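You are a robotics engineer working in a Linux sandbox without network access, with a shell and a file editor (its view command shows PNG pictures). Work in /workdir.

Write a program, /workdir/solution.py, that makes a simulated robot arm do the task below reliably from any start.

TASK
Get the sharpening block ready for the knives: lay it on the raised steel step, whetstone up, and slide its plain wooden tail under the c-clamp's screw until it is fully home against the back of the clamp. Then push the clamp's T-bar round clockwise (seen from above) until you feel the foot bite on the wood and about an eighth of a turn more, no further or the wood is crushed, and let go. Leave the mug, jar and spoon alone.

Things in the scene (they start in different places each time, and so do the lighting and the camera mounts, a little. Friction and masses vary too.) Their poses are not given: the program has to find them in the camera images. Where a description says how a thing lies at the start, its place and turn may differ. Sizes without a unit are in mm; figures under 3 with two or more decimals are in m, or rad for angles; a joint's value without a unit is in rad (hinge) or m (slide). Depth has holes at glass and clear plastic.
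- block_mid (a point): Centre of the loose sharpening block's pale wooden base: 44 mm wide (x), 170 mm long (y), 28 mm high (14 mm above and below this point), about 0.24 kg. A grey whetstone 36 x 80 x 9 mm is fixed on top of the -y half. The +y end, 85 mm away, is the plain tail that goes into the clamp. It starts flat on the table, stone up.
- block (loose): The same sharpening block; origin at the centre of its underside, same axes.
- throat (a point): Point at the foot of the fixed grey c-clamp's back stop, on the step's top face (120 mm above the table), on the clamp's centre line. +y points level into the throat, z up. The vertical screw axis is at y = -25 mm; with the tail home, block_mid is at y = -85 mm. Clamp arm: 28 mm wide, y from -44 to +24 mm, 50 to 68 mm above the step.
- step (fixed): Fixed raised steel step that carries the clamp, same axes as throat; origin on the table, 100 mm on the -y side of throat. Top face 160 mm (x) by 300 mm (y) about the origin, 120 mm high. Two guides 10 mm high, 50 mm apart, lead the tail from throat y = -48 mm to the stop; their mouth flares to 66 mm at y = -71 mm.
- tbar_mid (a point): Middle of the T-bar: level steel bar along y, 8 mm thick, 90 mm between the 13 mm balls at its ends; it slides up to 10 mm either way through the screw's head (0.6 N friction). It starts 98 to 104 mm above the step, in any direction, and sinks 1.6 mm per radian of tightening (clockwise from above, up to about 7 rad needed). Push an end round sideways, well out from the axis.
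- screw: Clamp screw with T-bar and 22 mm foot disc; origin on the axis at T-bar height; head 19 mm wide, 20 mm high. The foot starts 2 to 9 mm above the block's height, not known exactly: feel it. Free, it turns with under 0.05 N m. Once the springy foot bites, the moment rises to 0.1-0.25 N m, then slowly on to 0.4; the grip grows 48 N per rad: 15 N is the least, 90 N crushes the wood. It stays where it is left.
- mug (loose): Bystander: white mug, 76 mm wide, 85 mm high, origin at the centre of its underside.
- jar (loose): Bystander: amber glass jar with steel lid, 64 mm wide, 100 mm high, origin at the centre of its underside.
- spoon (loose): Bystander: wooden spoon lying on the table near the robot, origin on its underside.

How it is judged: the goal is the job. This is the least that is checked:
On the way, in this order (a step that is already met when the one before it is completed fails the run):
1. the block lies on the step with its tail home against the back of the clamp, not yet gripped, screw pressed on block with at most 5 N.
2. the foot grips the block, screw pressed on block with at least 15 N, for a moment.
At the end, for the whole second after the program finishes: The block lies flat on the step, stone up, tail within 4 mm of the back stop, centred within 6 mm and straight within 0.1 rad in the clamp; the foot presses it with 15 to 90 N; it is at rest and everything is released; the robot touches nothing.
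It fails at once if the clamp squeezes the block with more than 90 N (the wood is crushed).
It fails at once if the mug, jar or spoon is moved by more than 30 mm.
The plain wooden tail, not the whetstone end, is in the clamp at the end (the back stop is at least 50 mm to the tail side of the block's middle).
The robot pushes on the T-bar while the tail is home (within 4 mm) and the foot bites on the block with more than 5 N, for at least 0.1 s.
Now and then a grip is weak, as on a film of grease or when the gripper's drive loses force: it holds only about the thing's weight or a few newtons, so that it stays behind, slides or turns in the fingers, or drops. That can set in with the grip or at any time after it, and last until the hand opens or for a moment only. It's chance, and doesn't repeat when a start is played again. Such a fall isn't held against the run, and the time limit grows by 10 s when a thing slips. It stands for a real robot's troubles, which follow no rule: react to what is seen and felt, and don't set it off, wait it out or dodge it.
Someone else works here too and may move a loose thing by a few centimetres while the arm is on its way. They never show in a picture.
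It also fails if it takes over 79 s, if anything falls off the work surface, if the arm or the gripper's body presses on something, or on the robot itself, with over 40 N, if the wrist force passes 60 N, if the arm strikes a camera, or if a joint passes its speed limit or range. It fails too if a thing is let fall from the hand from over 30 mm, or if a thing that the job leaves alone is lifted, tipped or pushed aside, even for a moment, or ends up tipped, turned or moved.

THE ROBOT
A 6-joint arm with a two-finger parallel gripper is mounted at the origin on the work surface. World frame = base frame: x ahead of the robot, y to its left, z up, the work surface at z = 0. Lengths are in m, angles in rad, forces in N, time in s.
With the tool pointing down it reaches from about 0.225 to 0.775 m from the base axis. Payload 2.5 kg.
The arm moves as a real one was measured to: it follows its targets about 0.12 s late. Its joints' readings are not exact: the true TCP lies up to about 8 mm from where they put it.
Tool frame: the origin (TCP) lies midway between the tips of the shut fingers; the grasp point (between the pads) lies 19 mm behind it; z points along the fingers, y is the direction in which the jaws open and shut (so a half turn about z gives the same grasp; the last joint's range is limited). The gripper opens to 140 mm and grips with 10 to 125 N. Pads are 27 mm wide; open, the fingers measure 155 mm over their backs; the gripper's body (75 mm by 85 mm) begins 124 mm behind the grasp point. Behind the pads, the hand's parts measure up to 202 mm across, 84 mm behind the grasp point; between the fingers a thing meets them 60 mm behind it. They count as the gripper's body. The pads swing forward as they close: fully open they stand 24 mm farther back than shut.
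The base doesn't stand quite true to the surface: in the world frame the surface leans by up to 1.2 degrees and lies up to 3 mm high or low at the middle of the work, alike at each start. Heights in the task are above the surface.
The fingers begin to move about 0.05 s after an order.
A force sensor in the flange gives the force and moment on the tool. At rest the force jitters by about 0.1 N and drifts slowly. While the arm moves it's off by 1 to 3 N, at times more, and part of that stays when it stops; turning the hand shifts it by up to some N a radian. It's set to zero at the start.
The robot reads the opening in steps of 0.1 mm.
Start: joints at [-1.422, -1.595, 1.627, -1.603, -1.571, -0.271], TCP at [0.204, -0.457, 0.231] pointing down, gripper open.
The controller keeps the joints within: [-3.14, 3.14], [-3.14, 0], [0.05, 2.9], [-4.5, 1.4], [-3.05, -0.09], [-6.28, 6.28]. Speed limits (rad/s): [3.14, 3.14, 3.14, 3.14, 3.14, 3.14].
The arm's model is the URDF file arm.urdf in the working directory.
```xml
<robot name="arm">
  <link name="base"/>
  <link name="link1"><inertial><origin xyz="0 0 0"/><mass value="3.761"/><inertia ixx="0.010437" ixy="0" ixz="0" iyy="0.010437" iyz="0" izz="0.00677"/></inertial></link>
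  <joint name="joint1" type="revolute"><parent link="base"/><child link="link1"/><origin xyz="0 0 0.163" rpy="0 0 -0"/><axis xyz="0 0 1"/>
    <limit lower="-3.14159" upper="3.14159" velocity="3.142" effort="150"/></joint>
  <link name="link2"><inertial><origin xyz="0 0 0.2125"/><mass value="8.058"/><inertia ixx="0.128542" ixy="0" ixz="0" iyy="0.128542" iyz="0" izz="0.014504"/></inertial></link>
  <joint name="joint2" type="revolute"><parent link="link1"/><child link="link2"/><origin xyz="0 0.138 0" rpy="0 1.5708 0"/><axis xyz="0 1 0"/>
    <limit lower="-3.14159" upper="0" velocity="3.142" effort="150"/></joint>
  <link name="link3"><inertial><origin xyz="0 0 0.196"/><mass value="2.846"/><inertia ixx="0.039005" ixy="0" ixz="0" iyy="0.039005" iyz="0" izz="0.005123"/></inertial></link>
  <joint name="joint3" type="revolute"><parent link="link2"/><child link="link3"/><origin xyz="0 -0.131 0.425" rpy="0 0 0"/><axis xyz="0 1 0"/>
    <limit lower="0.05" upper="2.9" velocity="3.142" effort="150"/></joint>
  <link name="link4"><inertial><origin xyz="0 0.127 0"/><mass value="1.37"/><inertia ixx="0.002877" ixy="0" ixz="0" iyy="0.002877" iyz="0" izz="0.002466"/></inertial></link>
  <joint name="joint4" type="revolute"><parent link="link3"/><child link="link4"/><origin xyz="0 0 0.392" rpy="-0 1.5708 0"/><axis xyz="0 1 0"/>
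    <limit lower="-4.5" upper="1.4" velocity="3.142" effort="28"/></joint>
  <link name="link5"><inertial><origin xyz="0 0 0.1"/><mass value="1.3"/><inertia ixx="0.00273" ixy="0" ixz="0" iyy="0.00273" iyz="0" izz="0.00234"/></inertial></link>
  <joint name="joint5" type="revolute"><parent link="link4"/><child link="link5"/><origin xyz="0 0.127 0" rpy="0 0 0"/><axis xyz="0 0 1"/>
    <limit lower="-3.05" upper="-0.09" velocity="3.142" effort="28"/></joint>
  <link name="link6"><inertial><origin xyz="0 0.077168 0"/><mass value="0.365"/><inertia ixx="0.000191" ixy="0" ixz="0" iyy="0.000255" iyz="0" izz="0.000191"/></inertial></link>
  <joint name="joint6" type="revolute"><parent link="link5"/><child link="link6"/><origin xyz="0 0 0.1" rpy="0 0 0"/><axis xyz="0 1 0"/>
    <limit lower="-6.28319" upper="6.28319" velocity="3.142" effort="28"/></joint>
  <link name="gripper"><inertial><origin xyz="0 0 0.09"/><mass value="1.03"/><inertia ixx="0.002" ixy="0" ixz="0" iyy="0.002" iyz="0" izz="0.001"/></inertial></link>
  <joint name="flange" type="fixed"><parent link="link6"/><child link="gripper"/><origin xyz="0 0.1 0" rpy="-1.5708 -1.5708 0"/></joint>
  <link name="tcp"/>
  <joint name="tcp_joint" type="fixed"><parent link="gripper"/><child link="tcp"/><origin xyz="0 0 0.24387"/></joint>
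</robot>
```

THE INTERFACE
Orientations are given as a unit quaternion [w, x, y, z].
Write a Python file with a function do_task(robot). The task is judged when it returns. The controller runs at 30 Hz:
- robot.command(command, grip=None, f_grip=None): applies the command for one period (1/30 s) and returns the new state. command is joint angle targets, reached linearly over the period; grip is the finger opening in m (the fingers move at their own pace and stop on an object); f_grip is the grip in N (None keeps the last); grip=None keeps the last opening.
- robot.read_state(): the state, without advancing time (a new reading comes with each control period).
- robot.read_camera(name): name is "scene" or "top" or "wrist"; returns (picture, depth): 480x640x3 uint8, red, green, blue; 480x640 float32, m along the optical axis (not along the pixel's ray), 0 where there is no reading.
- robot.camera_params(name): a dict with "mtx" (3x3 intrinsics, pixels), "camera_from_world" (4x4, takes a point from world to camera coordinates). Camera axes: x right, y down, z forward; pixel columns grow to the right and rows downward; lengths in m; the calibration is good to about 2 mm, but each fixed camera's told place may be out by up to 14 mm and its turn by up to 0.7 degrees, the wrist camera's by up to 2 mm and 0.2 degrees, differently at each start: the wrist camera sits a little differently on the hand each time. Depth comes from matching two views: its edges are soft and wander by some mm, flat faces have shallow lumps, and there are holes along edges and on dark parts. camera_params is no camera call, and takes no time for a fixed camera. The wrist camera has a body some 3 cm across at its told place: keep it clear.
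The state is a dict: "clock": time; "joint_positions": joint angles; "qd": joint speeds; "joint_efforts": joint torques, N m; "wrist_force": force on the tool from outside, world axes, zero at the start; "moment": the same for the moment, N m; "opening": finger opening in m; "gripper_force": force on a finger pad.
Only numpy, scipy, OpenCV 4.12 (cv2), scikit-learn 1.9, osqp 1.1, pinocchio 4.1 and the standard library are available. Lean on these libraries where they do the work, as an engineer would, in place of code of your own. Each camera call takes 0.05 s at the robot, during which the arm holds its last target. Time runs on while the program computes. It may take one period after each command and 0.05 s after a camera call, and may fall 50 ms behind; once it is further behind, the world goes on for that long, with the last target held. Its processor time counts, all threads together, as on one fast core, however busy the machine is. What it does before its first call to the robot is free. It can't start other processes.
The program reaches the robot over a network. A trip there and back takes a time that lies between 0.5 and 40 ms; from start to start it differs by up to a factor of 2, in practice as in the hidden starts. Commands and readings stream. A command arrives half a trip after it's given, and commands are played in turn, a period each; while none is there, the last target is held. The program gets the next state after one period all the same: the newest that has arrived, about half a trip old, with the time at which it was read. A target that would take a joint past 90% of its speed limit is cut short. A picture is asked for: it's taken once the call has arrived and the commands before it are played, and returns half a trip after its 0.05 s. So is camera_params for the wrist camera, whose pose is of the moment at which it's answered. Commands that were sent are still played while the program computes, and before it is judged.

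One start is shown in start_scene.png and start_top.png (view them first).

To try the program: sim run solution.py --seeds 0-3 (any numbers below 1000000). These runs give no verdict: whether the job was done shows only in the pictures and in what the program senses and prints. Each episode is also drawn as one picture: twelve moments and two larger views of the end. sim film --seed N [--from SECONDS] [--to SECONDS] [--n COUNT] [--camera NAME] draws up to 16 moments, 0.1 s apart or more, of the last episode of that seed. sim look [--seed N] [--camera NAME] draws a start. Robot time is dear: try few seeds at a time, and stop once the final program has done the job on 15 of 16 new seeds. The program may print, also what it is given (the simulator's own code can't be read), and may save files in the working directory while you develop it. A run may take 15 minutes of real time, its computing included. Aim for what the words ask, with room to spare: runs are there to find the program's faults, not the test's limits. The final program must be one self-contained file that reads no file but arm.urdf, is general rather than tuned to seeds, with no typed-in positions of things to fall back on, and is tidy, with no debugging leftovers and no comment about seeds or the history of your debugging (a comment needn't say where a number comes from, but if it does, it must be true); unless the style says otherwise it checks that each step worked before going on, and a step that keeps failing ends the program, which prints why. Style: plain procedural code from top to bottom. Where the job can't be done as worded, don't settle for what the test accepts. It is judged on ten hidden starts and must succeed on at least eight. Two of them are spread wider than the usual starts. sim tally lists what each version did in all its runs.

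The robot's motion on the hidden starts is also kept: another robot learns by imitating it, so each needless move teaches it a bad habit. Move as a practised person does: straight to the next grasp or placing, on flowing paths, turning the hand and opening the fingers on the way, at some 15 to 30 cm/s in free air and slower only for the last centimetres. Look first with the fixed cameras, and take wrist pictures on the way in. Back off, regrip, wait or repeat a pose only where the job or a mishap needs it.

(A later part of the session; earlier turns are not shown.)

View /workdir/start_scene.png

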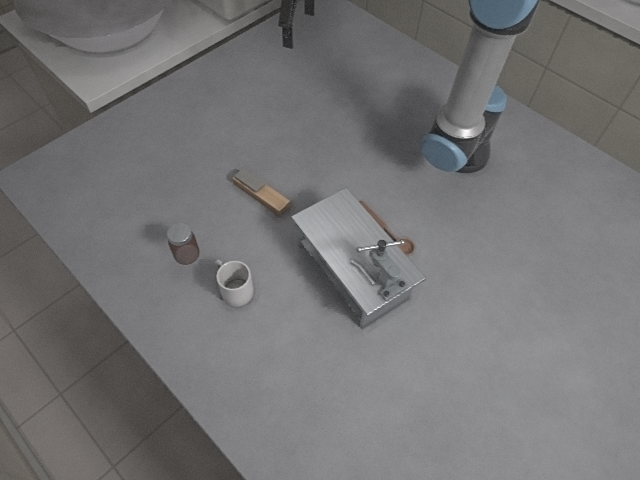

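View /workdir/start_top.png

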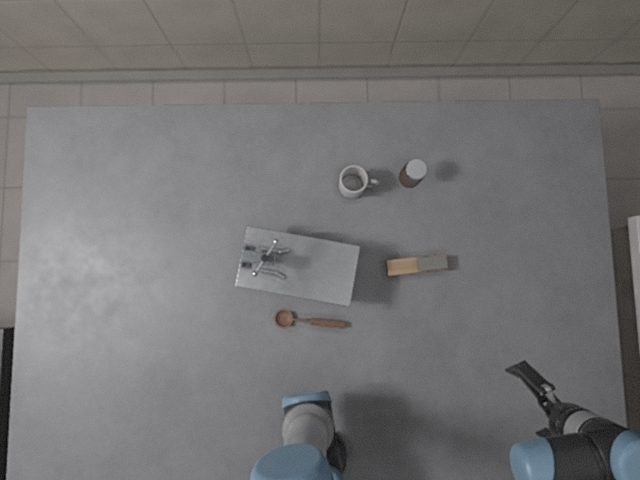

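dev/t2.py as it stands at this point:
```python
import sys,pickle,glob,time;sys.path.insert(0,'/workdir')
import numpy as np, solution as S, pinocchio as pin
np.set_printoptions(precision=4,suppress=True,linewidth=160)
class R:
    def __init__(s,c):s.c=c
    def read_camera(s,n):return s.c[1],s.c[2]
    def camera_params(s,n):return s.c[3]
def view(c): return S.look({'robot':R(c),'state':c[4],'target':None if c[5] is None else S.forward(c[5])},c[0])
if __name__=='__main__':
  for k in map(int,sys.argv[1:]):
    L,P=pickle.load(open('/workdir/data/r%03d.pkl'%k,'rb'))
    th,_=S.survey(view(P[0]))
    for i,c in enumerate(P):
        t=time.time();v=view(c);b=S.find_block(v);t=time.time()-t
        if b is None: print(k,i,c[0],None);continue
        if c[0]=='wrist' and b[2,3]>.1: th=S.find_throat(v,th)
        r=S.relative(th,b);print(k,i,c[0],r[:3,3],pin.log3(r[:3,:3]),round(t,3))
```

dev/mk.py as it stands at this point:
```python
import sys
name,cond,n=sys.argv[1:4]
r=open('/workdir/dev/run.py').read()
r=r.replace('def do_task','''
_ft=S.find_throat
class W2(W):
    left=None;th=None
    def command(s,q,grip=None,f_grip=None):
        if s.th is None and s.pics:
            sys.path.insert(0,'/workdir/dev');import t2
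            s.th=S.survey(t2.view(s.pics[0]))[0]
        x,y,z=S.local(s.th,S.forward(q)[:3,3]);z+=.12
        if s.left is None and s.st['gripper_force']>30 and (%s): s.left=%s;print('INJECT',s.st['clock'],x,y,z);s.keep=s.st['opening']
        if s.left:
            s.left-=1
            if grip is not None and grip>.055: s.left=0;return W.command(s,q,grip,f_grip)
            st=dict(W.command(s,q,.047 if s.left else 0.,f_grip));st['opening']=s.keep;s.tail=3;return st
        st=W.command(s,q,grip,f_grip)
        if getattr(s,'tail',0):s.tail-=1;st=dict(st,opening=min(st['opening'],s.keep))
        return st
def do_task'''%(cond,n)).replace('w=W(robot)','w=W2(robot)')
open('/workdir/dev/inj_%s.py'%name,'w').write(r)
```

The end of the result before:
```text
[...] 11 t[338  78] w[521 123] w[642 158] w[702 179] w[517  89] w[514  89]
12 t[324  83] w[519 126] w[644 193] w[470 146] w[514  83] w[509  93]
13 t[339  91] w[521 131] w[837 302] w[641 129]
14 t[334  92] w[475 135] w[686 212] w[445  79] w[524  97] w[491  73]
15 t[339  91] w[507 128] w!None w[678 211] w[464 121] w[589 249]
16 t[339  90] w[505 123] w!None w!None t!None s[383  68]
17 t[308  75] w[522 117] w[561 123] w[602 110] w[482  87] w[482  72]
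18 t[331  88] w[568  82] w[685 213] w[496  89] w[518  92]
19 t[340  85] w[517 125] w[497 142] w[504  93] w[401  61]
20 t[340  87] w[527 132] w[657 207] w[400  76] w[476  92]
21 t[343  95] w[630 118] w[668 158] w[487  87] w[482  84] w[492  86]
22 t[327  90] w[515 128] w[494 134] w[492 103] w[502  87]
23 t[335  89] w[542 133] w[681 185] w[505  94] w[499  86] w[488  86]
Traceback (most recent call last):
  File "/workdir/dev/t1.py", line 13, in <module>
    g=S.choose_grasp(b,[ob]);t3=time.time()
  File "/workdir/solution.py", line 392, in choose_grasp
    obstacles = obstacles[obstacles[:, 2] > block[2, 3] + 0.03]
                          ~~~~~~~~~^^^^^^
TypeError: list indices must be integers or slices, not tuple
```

```bash
cd /workdir; sed -i "s/\['gripper_force'\]>30/['gripper_force']>20/" dev/mk.py; python3 dev/mk.py stage "y>-0.243 and z>.15" 5; (sim run dev/run.py --seeds 103-103; sim run dev/run.py --seeds 105-105; sim run dev/inj_stage.py --seeds 9-9 ) | grep -v drawn
```

```text
seed 103: ran (20.2 s, 0.07 s of it while the program computed)
  peaks (forces smoothed over 0.04 s; joint_speed as a share of its limit): {'wrist_N': 11.61, 'joint_speed': 0.49}; upsets: ['block was moved 18 mm at 1.0 s']
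  printed:
    slid to [-0.0001 -0.0856 -0.0008] grasp y -0.0118 open 0.042757 t 9.775
    block [ 0.0015 -0.0844 -0.0002] 0.001
    The block is home and clamped.
    done at 17.3167
    block [ 0.0013 -0.0838 -0.0004] 0.004
    CHECK home True turn seen 5.74 ramp onset 5.00 extra 0.74 -> 36 N
    log 24
1 run
seed 105: ran (18.77 s, 0.12 s of it while the program computed)
  peaks (forces smoothed over 0.04 s; joint_speed as a share of its limit): {'wrist_N': 11.69, 'joint_speed': 0.44}; upsets: ['block was moved 29 mm at 1.8 s']
  printed:
    slid to [-0.0001 -0.0867 -0.0009] grasp y -0.0126 open 0.042757 t 9.575
    block [ 0.0013 -0.0839 -0.0002] 0.005
    The block is home and clamped.
    done at 15.8417
    block [ 0.0015 -0.0838 -0.0001] 0.004
    CHECK home True turn seen 3.35 ramp onset 2.56 extra 0.79 -> 38 N
    log 25
1 run
seed 9: ran (23.54 s, 0.21 s of it while the program computed)
  peaks (forces smoothed over 0.04 s; joint_speed as a share of its limit): {'wrist_N': 9.2, 'joint_speed': 0.34}; upsets: ['block was moved 22 mm at 2.5 s']
  printed:
    INJECT 5.2583 -0.14275514179535326 -0.24088848305708319 0.15180379480766043
    The block slipped in the fingers.
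    slid to [-0.0002 -0.0841 -0.0019] grasp y -0.0435 open 0.04147 t 13.6333
    block [ 0.0016 -0.0844 -0.0003] -0.012
    The block is home and clamped.
    done at 20.55
    block [ 0.0016 -0.0836 -0.0001] 0.0
    CHECK home True turn seen 4.65 ramp onset 3.78 extra 0.87 -> 42 N
    log 26
1 run
```

```bash
cd /workdir; sim run solution.py --seeds 2000-2007
```

```text
seed 2000: ran (17.72 s, 0.05 s of it while the program computed)
  peaks (forces smoothed over 0.04 s; joint_speed as a share of its limit): {'wrist_N': 9.26, 'joint_speed': 0.43}; upsets: ['block was moved 18 mm at 1.2 s']
  printed:
    The block is home and clamped.
seed 2001: ran (17.26 s)
  peaks (forces smoothed over 0.04 s; joint_speed as a share of its limit): {'wrist_N': 12.13, 'joint_speed': 0.47}
  printed:
    The block is home and clamped.
seed 2002: ran (17.35 s)
  peaks (forces smoothed over 0.04 s; joint_speed as a share of its limit): {'wrist_N': 9.75, 'joint_speed': 0.4}
  printed:
    The block is home and clamped.
seed 2003: ran (16.37 s, 0.1 s of it while the program computed)
  peaks (forces smoothed over 0.04 s; joint_speed as a share of its limit): {'wrist_N': 11.76, 'joint_speed': 0.44}
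  printed:
    The block is home and clamped.
seed 2004: ran (17.76 s)
  peaks (forces smoothed over 0.04 s; joint_speed as a share of its limit): {'wrist_N': 9.54, 'joint_speed': 0.49}; upsets: ['block was moved 35 mm at 1.2 s']
  printed:
    The block is home and clamped.
seed 2005: ran (20.94 s, 0.05 s of it while the program computed)
  peaks (forces smoothed over 0.04 s; joint_speed as a share of its limit): {'wrist_N': 9.66, 'joint_speed': 0.43}; upsets: ['block was moved 27 mm at 2.2 s']
  printed:
    The block slipped in the fingers.
    The block is home and clamped.
seed 2006: ran (17.31 s, 0.05 s of it while the program computed)
  peaks (forces smoothed over 0.04 s; joint_speed as a share of its limit): {'wrist_N': 10.89, 'joint_speed': 0.42}; upsets: ['block was moved 24 mm at 1.5 s']
  printed:
    The block is home and clamped.
seed 2007: ran (17.39 s, 0.1 s of it while the program computed)
  peaks (forces smoothed over 0.04 s; joint_speed as a share of its limit): {'wrist_N': 10.96, 'joint_speed': 0.42}; upsets: ['block was moved 34 mm at 1.5 s']
  printed:
    The block is home and clamped.
seed 2000 drawn, picture: /workdir/pics/film_59_2000.png
seed 2001 drawn, picture: /workdir/pics/film_59_2001.png
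seed 2002 drawn, picture: /workdir/pics/film_59_2002.png
seed 2003 drawn, picture: /workdir/pics/film_59_2003.png
seed 2004 drawn, picture: /workdir/pics/film_59_2004.png
seed 2005 drawn, picture: /workdir/pics/film_59_2005.png
seed 2006 drawn, picture: /workdir/pics/film_59_2006.png
seed 2007 drawn, picture: /workdir/pics/film_59_2007.png
8 run
```

```bash
cd /workdir; sim film --seed 2005 --from 3.3 --to 9.3 --n 16 --camera wrist
```

```bash
cd /workdir; sim run solution.py --seeds 2008-2015 | grep -v drawn; ls pics | tail -30
```

```text
picture: /workdir/pics/part_1_2005.png
```

```text
seed 2008: ran (17.82 s)
  peaks (forces smoothed over 0.04 s; joint_speed as a share of its limit): {'wrist_N': 10.23, 'joint_speed': 0.52}
  printed:
    The block is home and clamped.
seed 2009: ran (17.74 s, 0.15 s of it while the program computed)
  peaks (forces smoothed over 0.04 s; joint_speed as a share of its limit): {'wrist_N': 11.38, 'joint_speed': 0.42}; upsets: ['block was moved 31 mm at 1.6 s']
  printed:
    The block is home and clamped.
seed 2010: ran (20.86 s, 0.1 s of it while the program computed)
  peaks (forces smoothed over 0.04 s; joint_speed as a share of its limit): {'wrist_N': 10.58, 'joint_speed': 0.31}
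  printed:
    The block slipped in the fingers.
    The block is home and clamped.
seed 2011: ran (17.97 s, 0.1 s of it while the program computed)
  peaks (forces smoothed over 0.04 s; joint_speed as a share of its limit): {'wrist_N': 11.63, 'joint_speed': 0.5}; upsets: ['block was moved 30 mm at 2.0 s']
  printed:
    The block is home and clamped.
seed 2012: ran (17.38 s)
  peaks (forces smoothed over 0.04 s; joint_speed as a share of its limit): {'wrist_N': 11.07, 'joint_speed': 0.34}
  printed:
    The block is home and clamped.
seed 2013: ran (19.28 s)
  peaks (forces smoothed over 0.04 s; joint_speed as a share of its limit): {'wrist_N': 9.86, 'joint_speed': 0.33}; upsets: ['block was moved 24 mm at 1.8 s']
  printed:
    The block is home and clamped.
seed 2014: ran (17.35 s, 0.1 s of it while the program computed)
  peaks (forces smoothed over 0.04 s; joint_speed as a share of its limit): {'wrist_N': 11.34, 'joint_speed': 0.41}; upsets: ['block was moved 28 mm at 1.7 s']
  printed:
    The block is home and clamped.
seed 2015: ran (17.61 s, 0.05 s of it while the program computed)
  peaks (forces smoothed over 0.04 s; joint_speed as a share of its limit): {'wrist_N': 10.99, 'joint_speed': 0.67}; upsets: ['block was moved 31 mm at 1.6 s']
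  printed:
    The block is home and clamped.
8 run
film_48_101.png
film_48_102.png
film_48_103.png
film_48_104.png
film_48_105.png
film_49_103.png
film_50_105.png
film_51_9.png
film_59_2000.png
film_59_2001.png
film_59_2002.png
film_59_2003.png
film_59_2004.png
film_59_2005.png
film_59_2006.png
film_59_2007.png
film_67_2008.png
film_67_2009.png
film_67_2010.png
film_67_2011.png
film_67_2012.png
film_67_2013.png
film_67_2014.png
film_67_2015.png
p.png
p1.png
part_0_6.png
part_1_2005.png
r.png
w.png
```

```bash
cd /workdir; sim film --seed 2010 --from 3.6 --to 9.6 --n 16 --camera wrist; python3 - <<'E'
import cv2,glob,numpy as np
o=[]
for s in range(2000,2016):
    im=cv2.imread(glob.glob('pics/film_*_%d.png'%s)[0])[675:1125,0:600];im=cv2.resize(im,(480,360));cv2.putText(im,str(s),(400,20),0,.6,(0,255,255),2);o.append(im)
cv2.imwrite('pics/ends.png',np.vstack([np.hstack(o[i:i+4]) for i in range(0,16,4)]))
E
sim tally | tail -15; grep -n "print\|seed" solution.py
```

View /workdir/pics/ends.png

View /workdir/pics/part_1_2005.png

View /workdir/pics/part_2_2010.png

```text
picture: /workdir/pics/part_2_2010.png
versions 1-6: 27 runs
version 7, dev/run.py: 4 runs, on seeds 3-6; peak wrist force 12 N, highest fall 0 mm, largest shift of a thing to be left alone 0 mm
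version 8, dev/run.py: 4 runs, on seeds 7-10; peak wrist force 12 N, highest fall 0 mm, largest shift of a thing to be left alone 0 mm
version 9, dev/inj_stay.py: 1 runs, on seeds 0; peak wrist force 14 N, highest fall 2 mm, largest shift of a thing to be left alone 0 mm
version 10, dev/inj_lift.py: 1 runs, on seeds 11; peak wrist force 14 N, highest fall 85 mm, largest shift of a thing to be left alone 0 mm
version 11, dev/inj_edge.py: 1 runs, on seeds 6; peak wrist force 8 N, highest fall 25 mm, largest shift of a thing to be left alone 0 mm
version 12, dev/inj_slide.py: 1 runs, on seeds 3; peak wrist force 12 N, highest fall 0 mm, largest shift of a thing to be left alone 0 mm
version 13, dev/inj_edge.py: 1 runs, on seeds 6; peak wrist force 11 N, highest fall 22 mm, largest shift of a thing to be left alone 0 mm
version 14, dev/inj_edge2.py: 1 runs, on seeds 7; peak wrist force 10 N, highest fall 27 mm, largest shift of a thing to be left alone 7 mm
version 15, dev/inj_stage.py: 1 runs, on seeds 10; peak wrist force 12 N, highest fall 28 mm, largest shift of a thing to be left alone 0 mm
version 16, dev/run.py: 8 runs, on seeds 100-105; peak wrist force 15 N, highest fall 0 mm, largest shift of a thing to be left alone 0 mm
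version 17, dev/inj_stage.py: 1 runs, on seeds 9; peak wrist force 9 N, highest fall 116 mm, largest shift of a thing to be left alone 0 mm
version 18, solution.py as it stands: 16 runs, on seeds 2000-2015; peak wrist force 12 N, highest fall 0 mm, largest shift of a thing to be left alone 0 mm
571:        print("The block slipped in the fingers.")
711:        print("The block is home and clamped.")
713:        print("Stopped:", reason)
```

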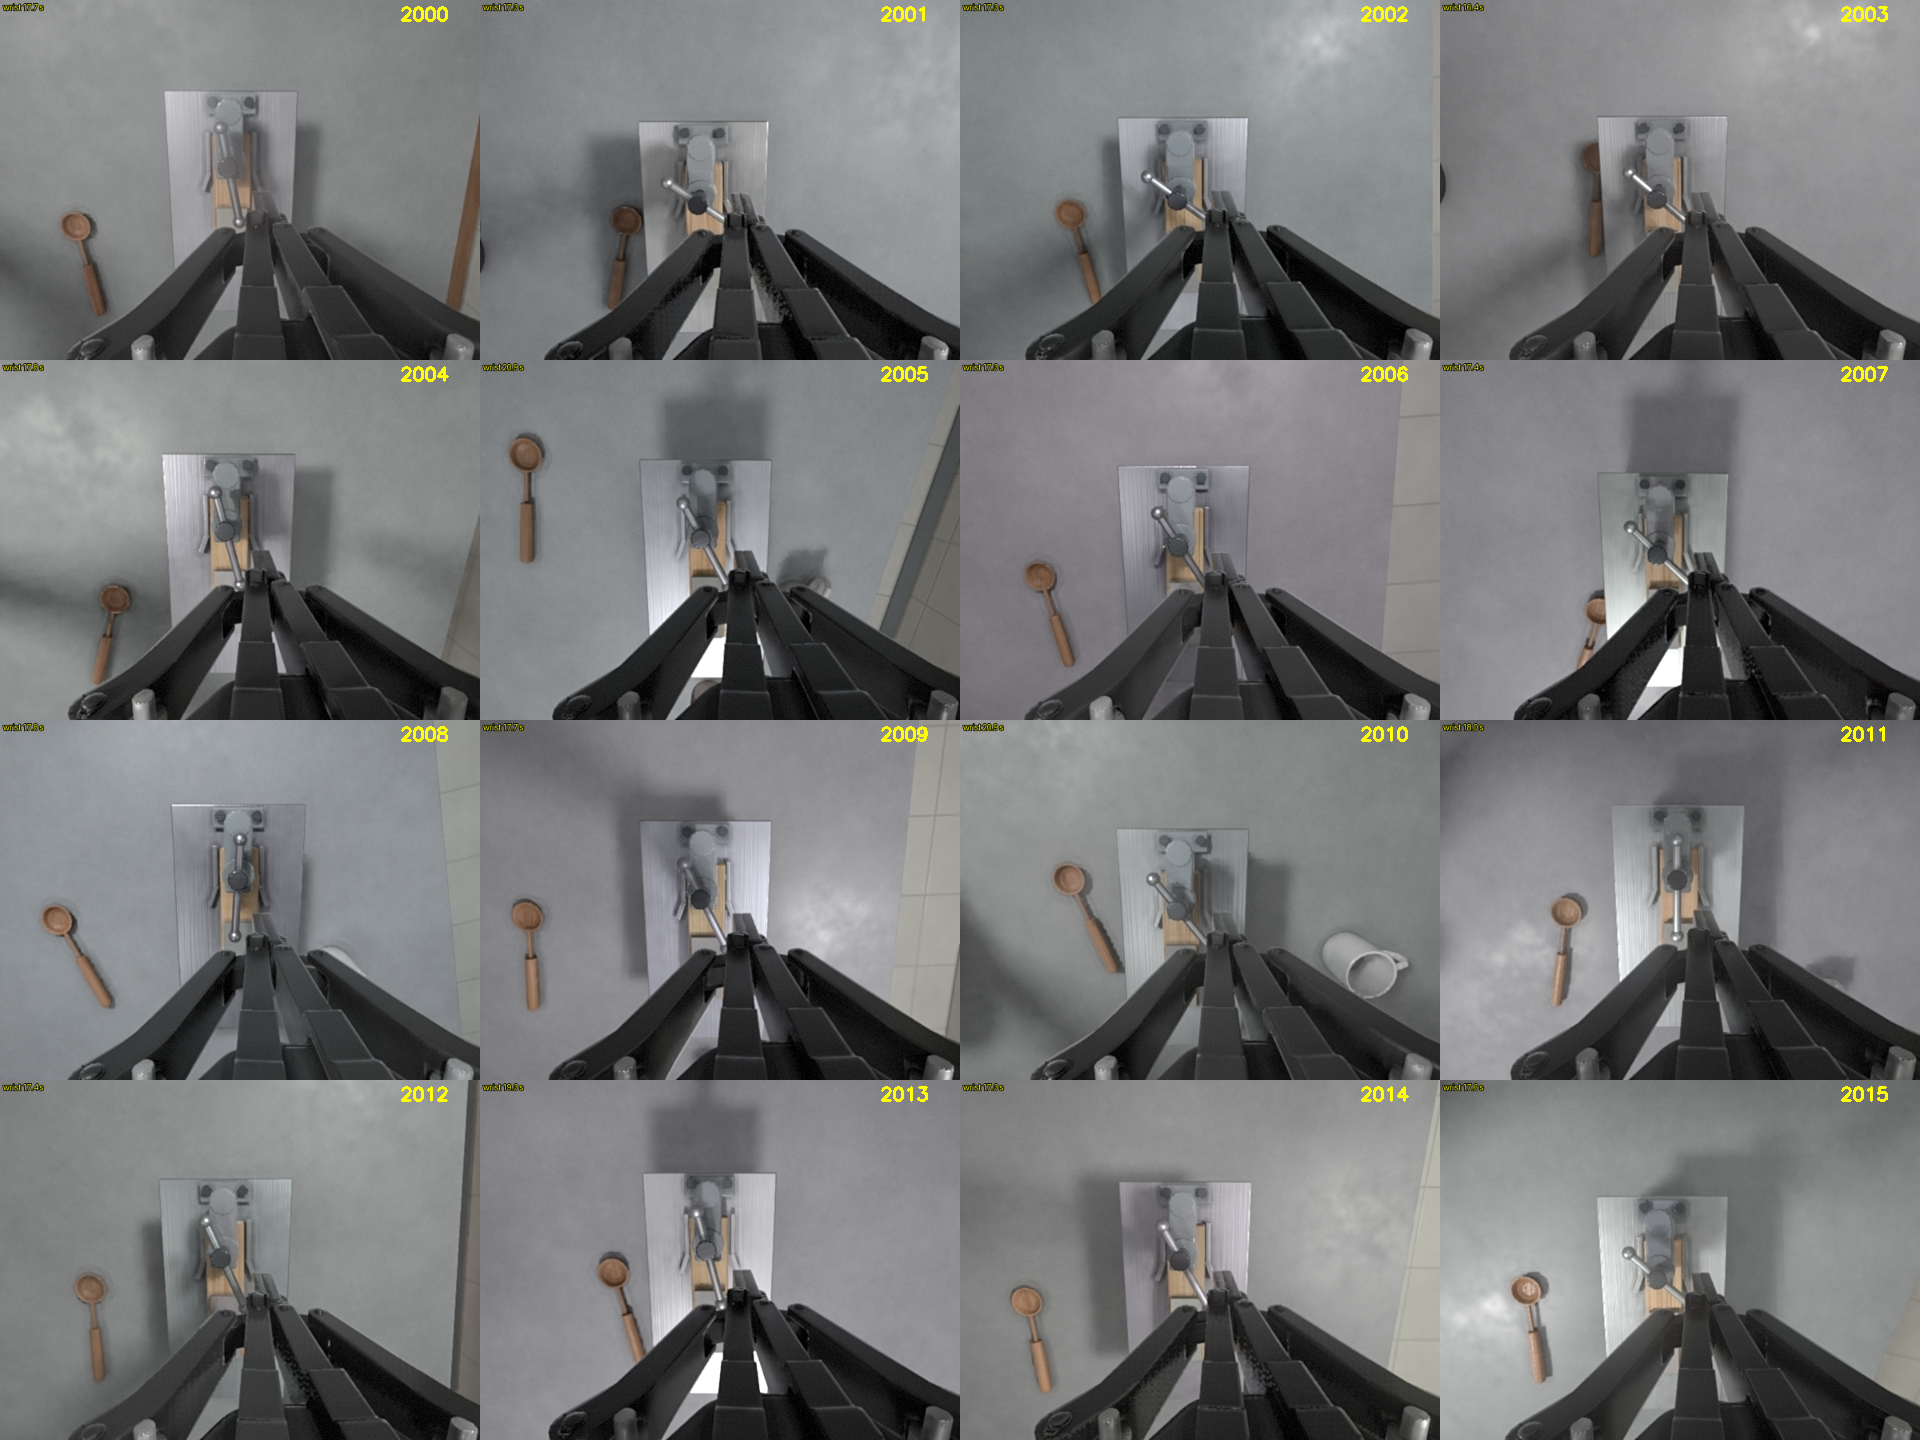

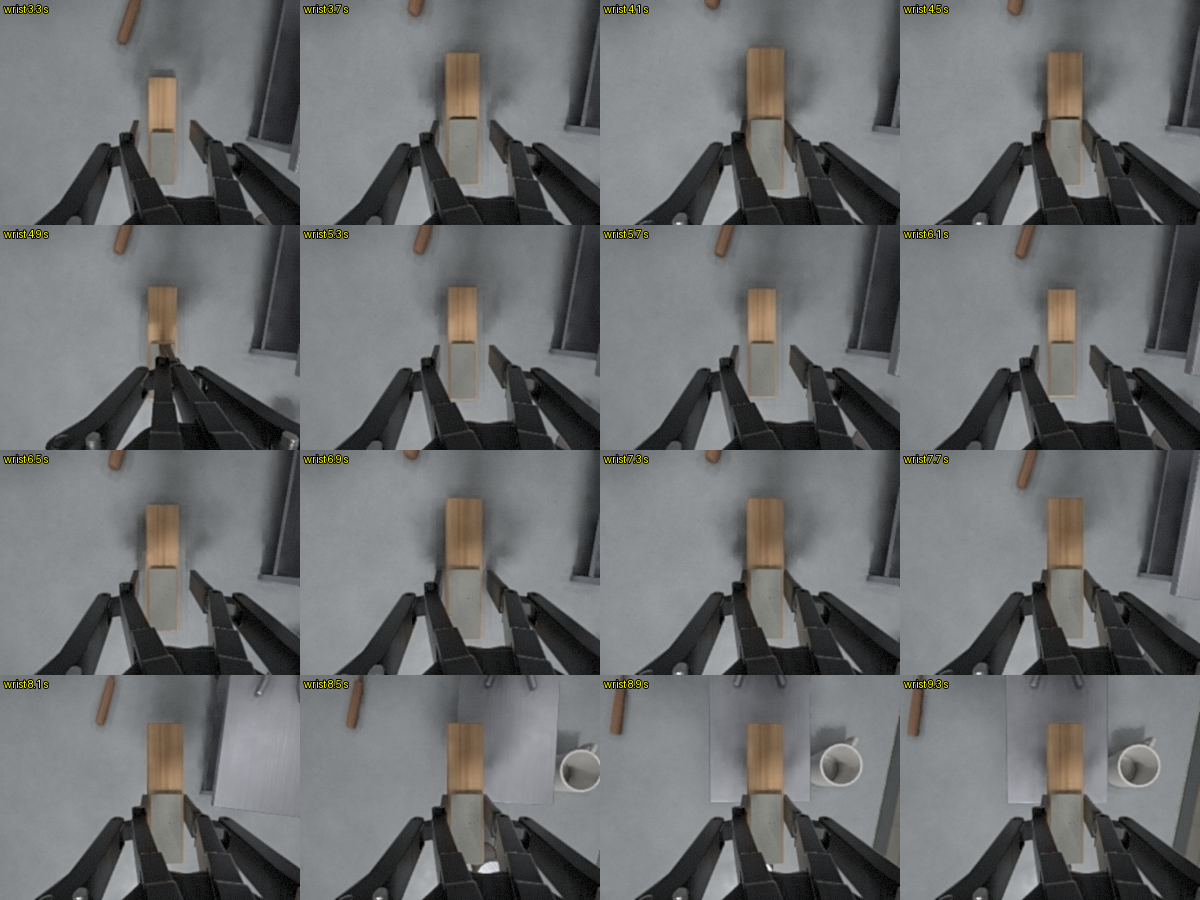

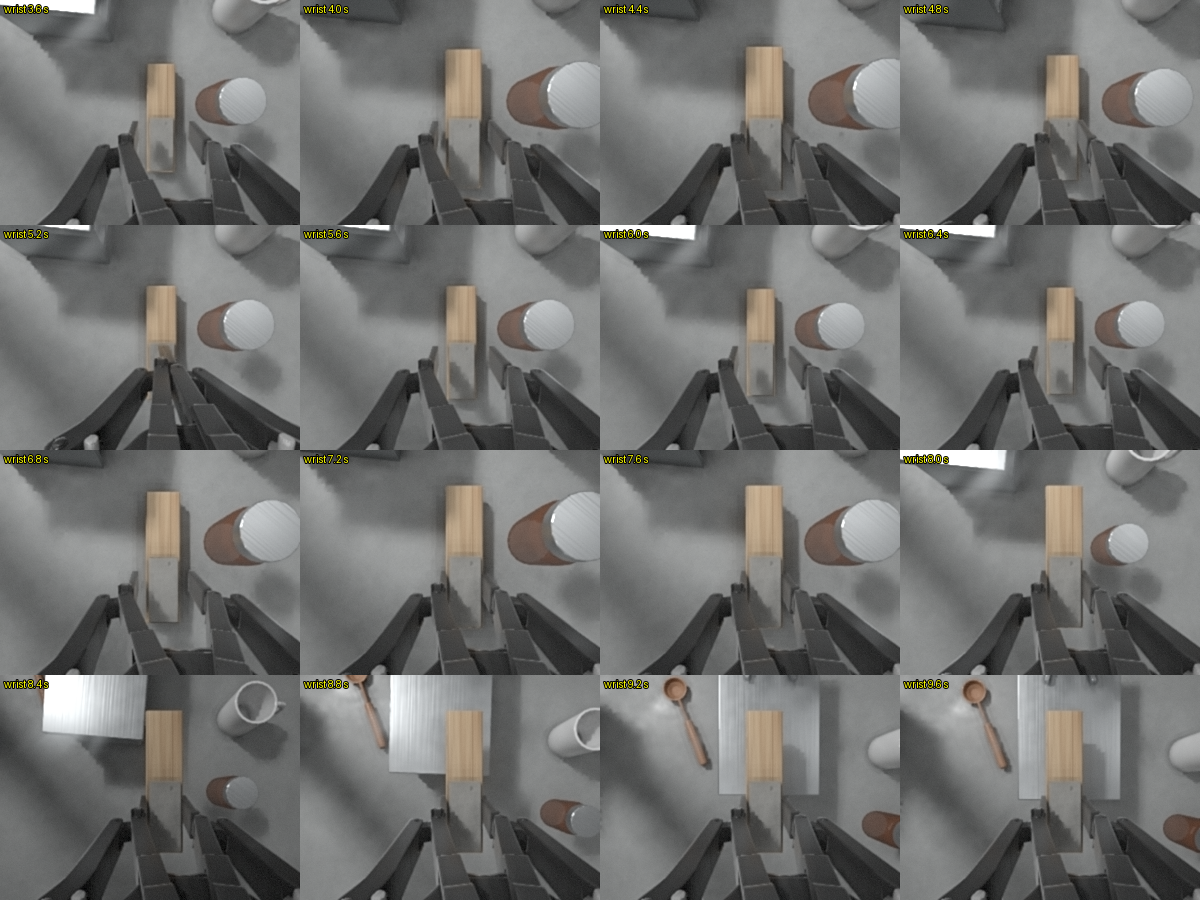

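```bash
cd /workdir; sim film --seed 7 --from 5.3 --to 6.8 --n 12 --camera scene; sim film --seed 7 --from 6.8 --to 14 --n 12 --camera wrist; cd dev; python3 t2.py 16 | head -8; python3 - <<'E'
import pickle,cv2,numpy as np
L,P=pickle.load(open('/workdir/data/r016.pkl','rb'))
print([(c[0],c[4]['clock']) for c in P])
cv2.imwrite('/workdir/pics/w.png',np.vstack([np.hstack([P[i][1][:,:,::-1] for i in r]) for r in [(0,2,3),(4,6,7)]]))
E
```

View /workdir/pics/w.png

View /workdir/pics/part_3_7.png

```text
picture: /workdir/pics/part_3_7.png
picture: /workdir/pics/part_4_7.png
16 0 top [-0.0643 -0.4018 -0.1231] [ 0.0049 -0.007   0.3889] 0.023
16 1 wrist [-0.0675 -0.3947 -0.1263] [0.0096 0.0028 0.3536] 0.027
16 2 wrist None
16 3 wrist None
16 4 top None
16 5 scene [-0.0369 -0.383  -0.1169] [0.0118 0.0056 0.8331] 0.023
16 6 wrist [-0.0317 -0.388  -0.1262] [ 0.0114 -0.0002  0.8691] 0.025
16 7 wrist [ 0.0038 -0.2252  0.0398] [-0.0063 -0.0065  0.0096] 0.028
[('top', 0.0), ('wrist', 2.7833), ('wrist', 6.9667), ('wrist', 7.9083), ('top', 7.9083), ('scene', 7.9083), ('wrist', 9.7167), ('wrist', 12.7917), ('wrist', 17.4417), ('wrist', 25.375)]
```

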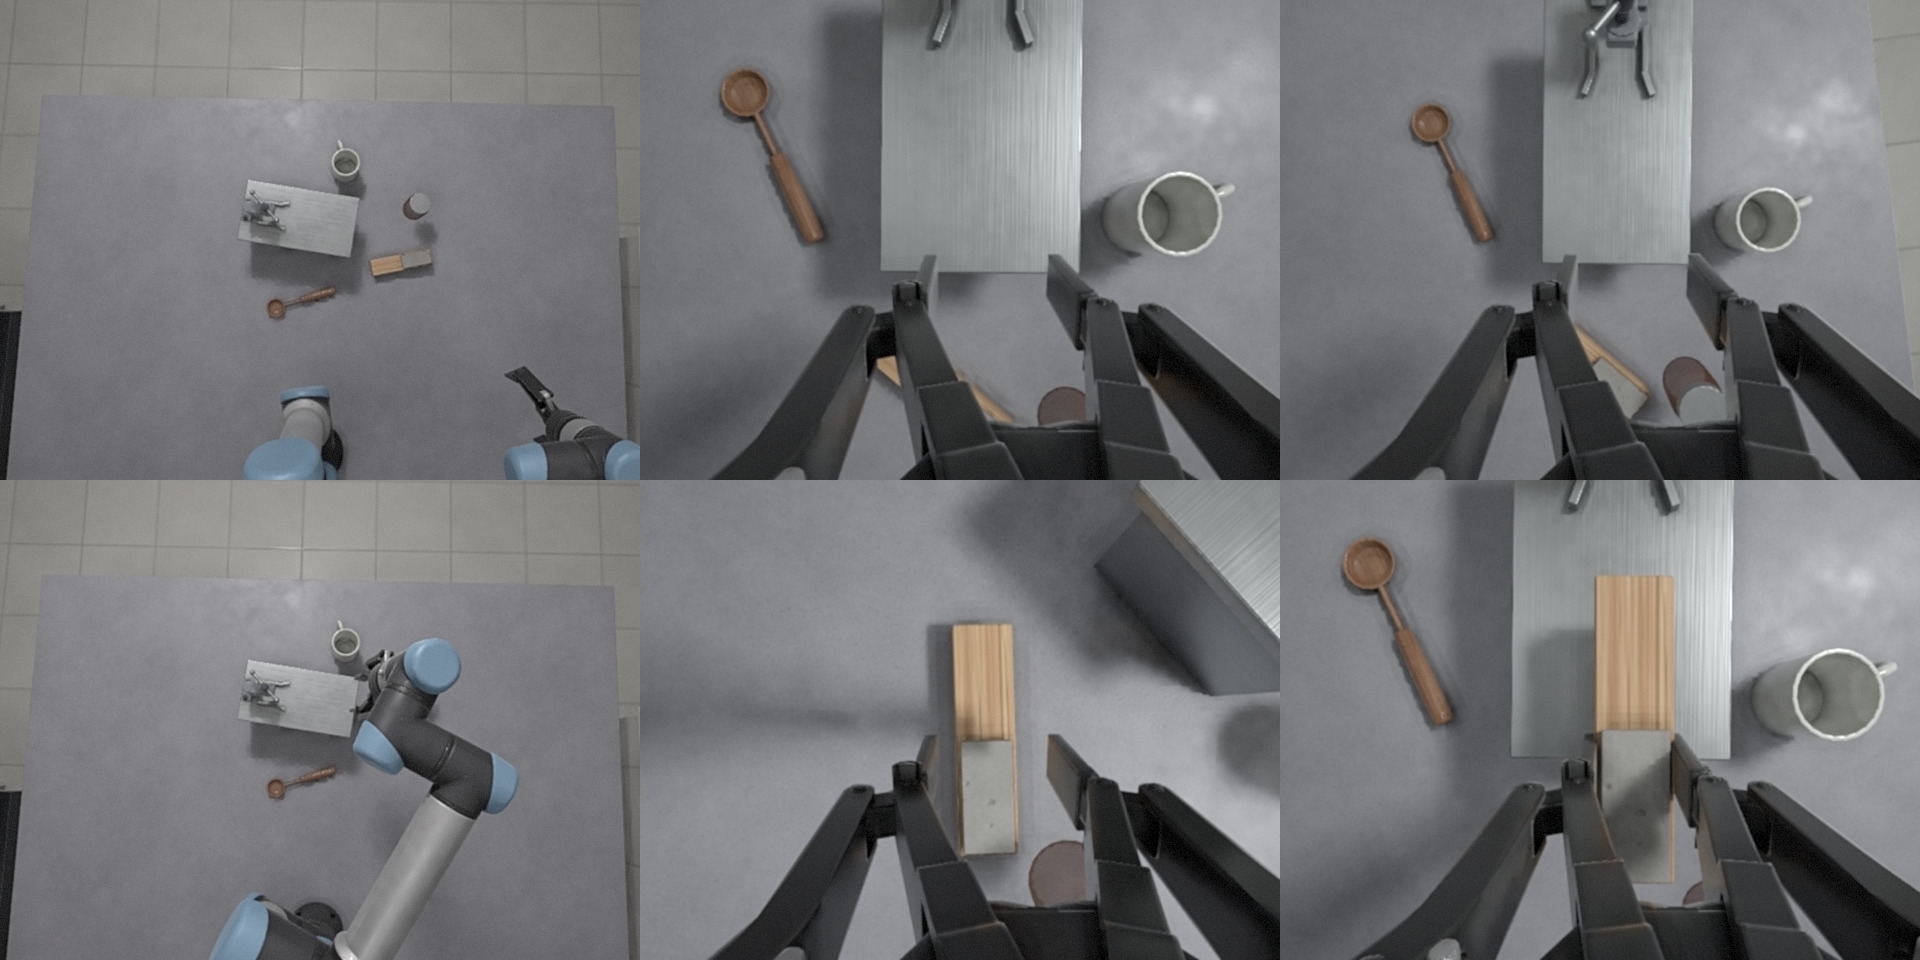

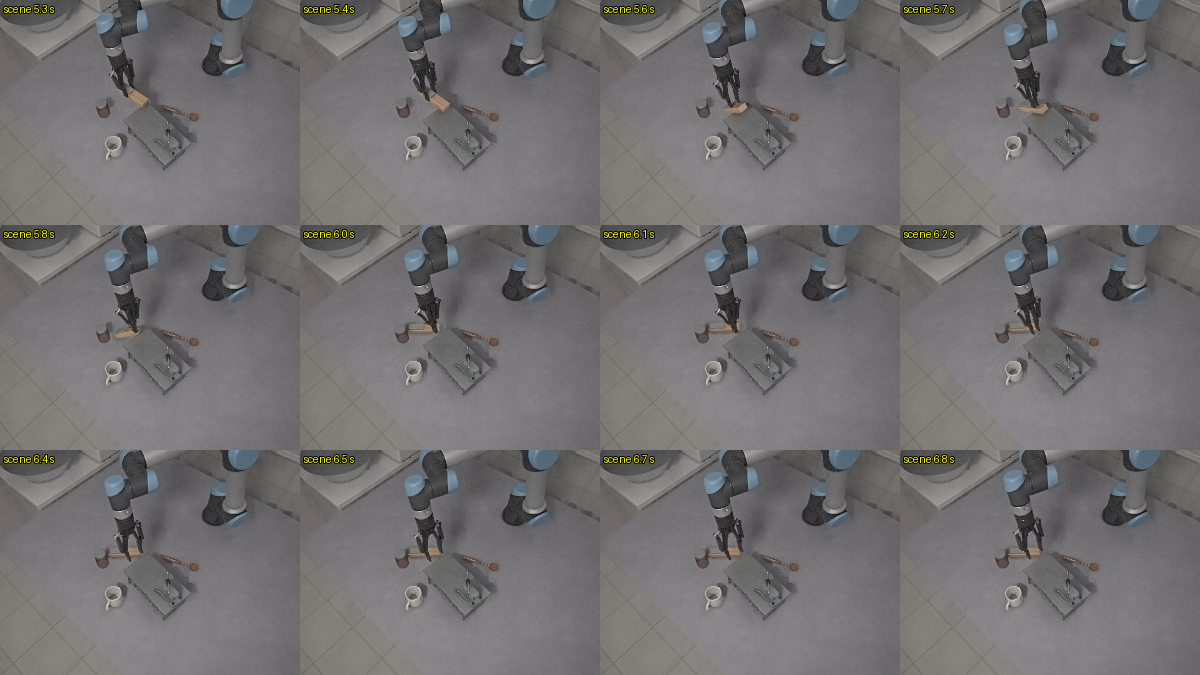

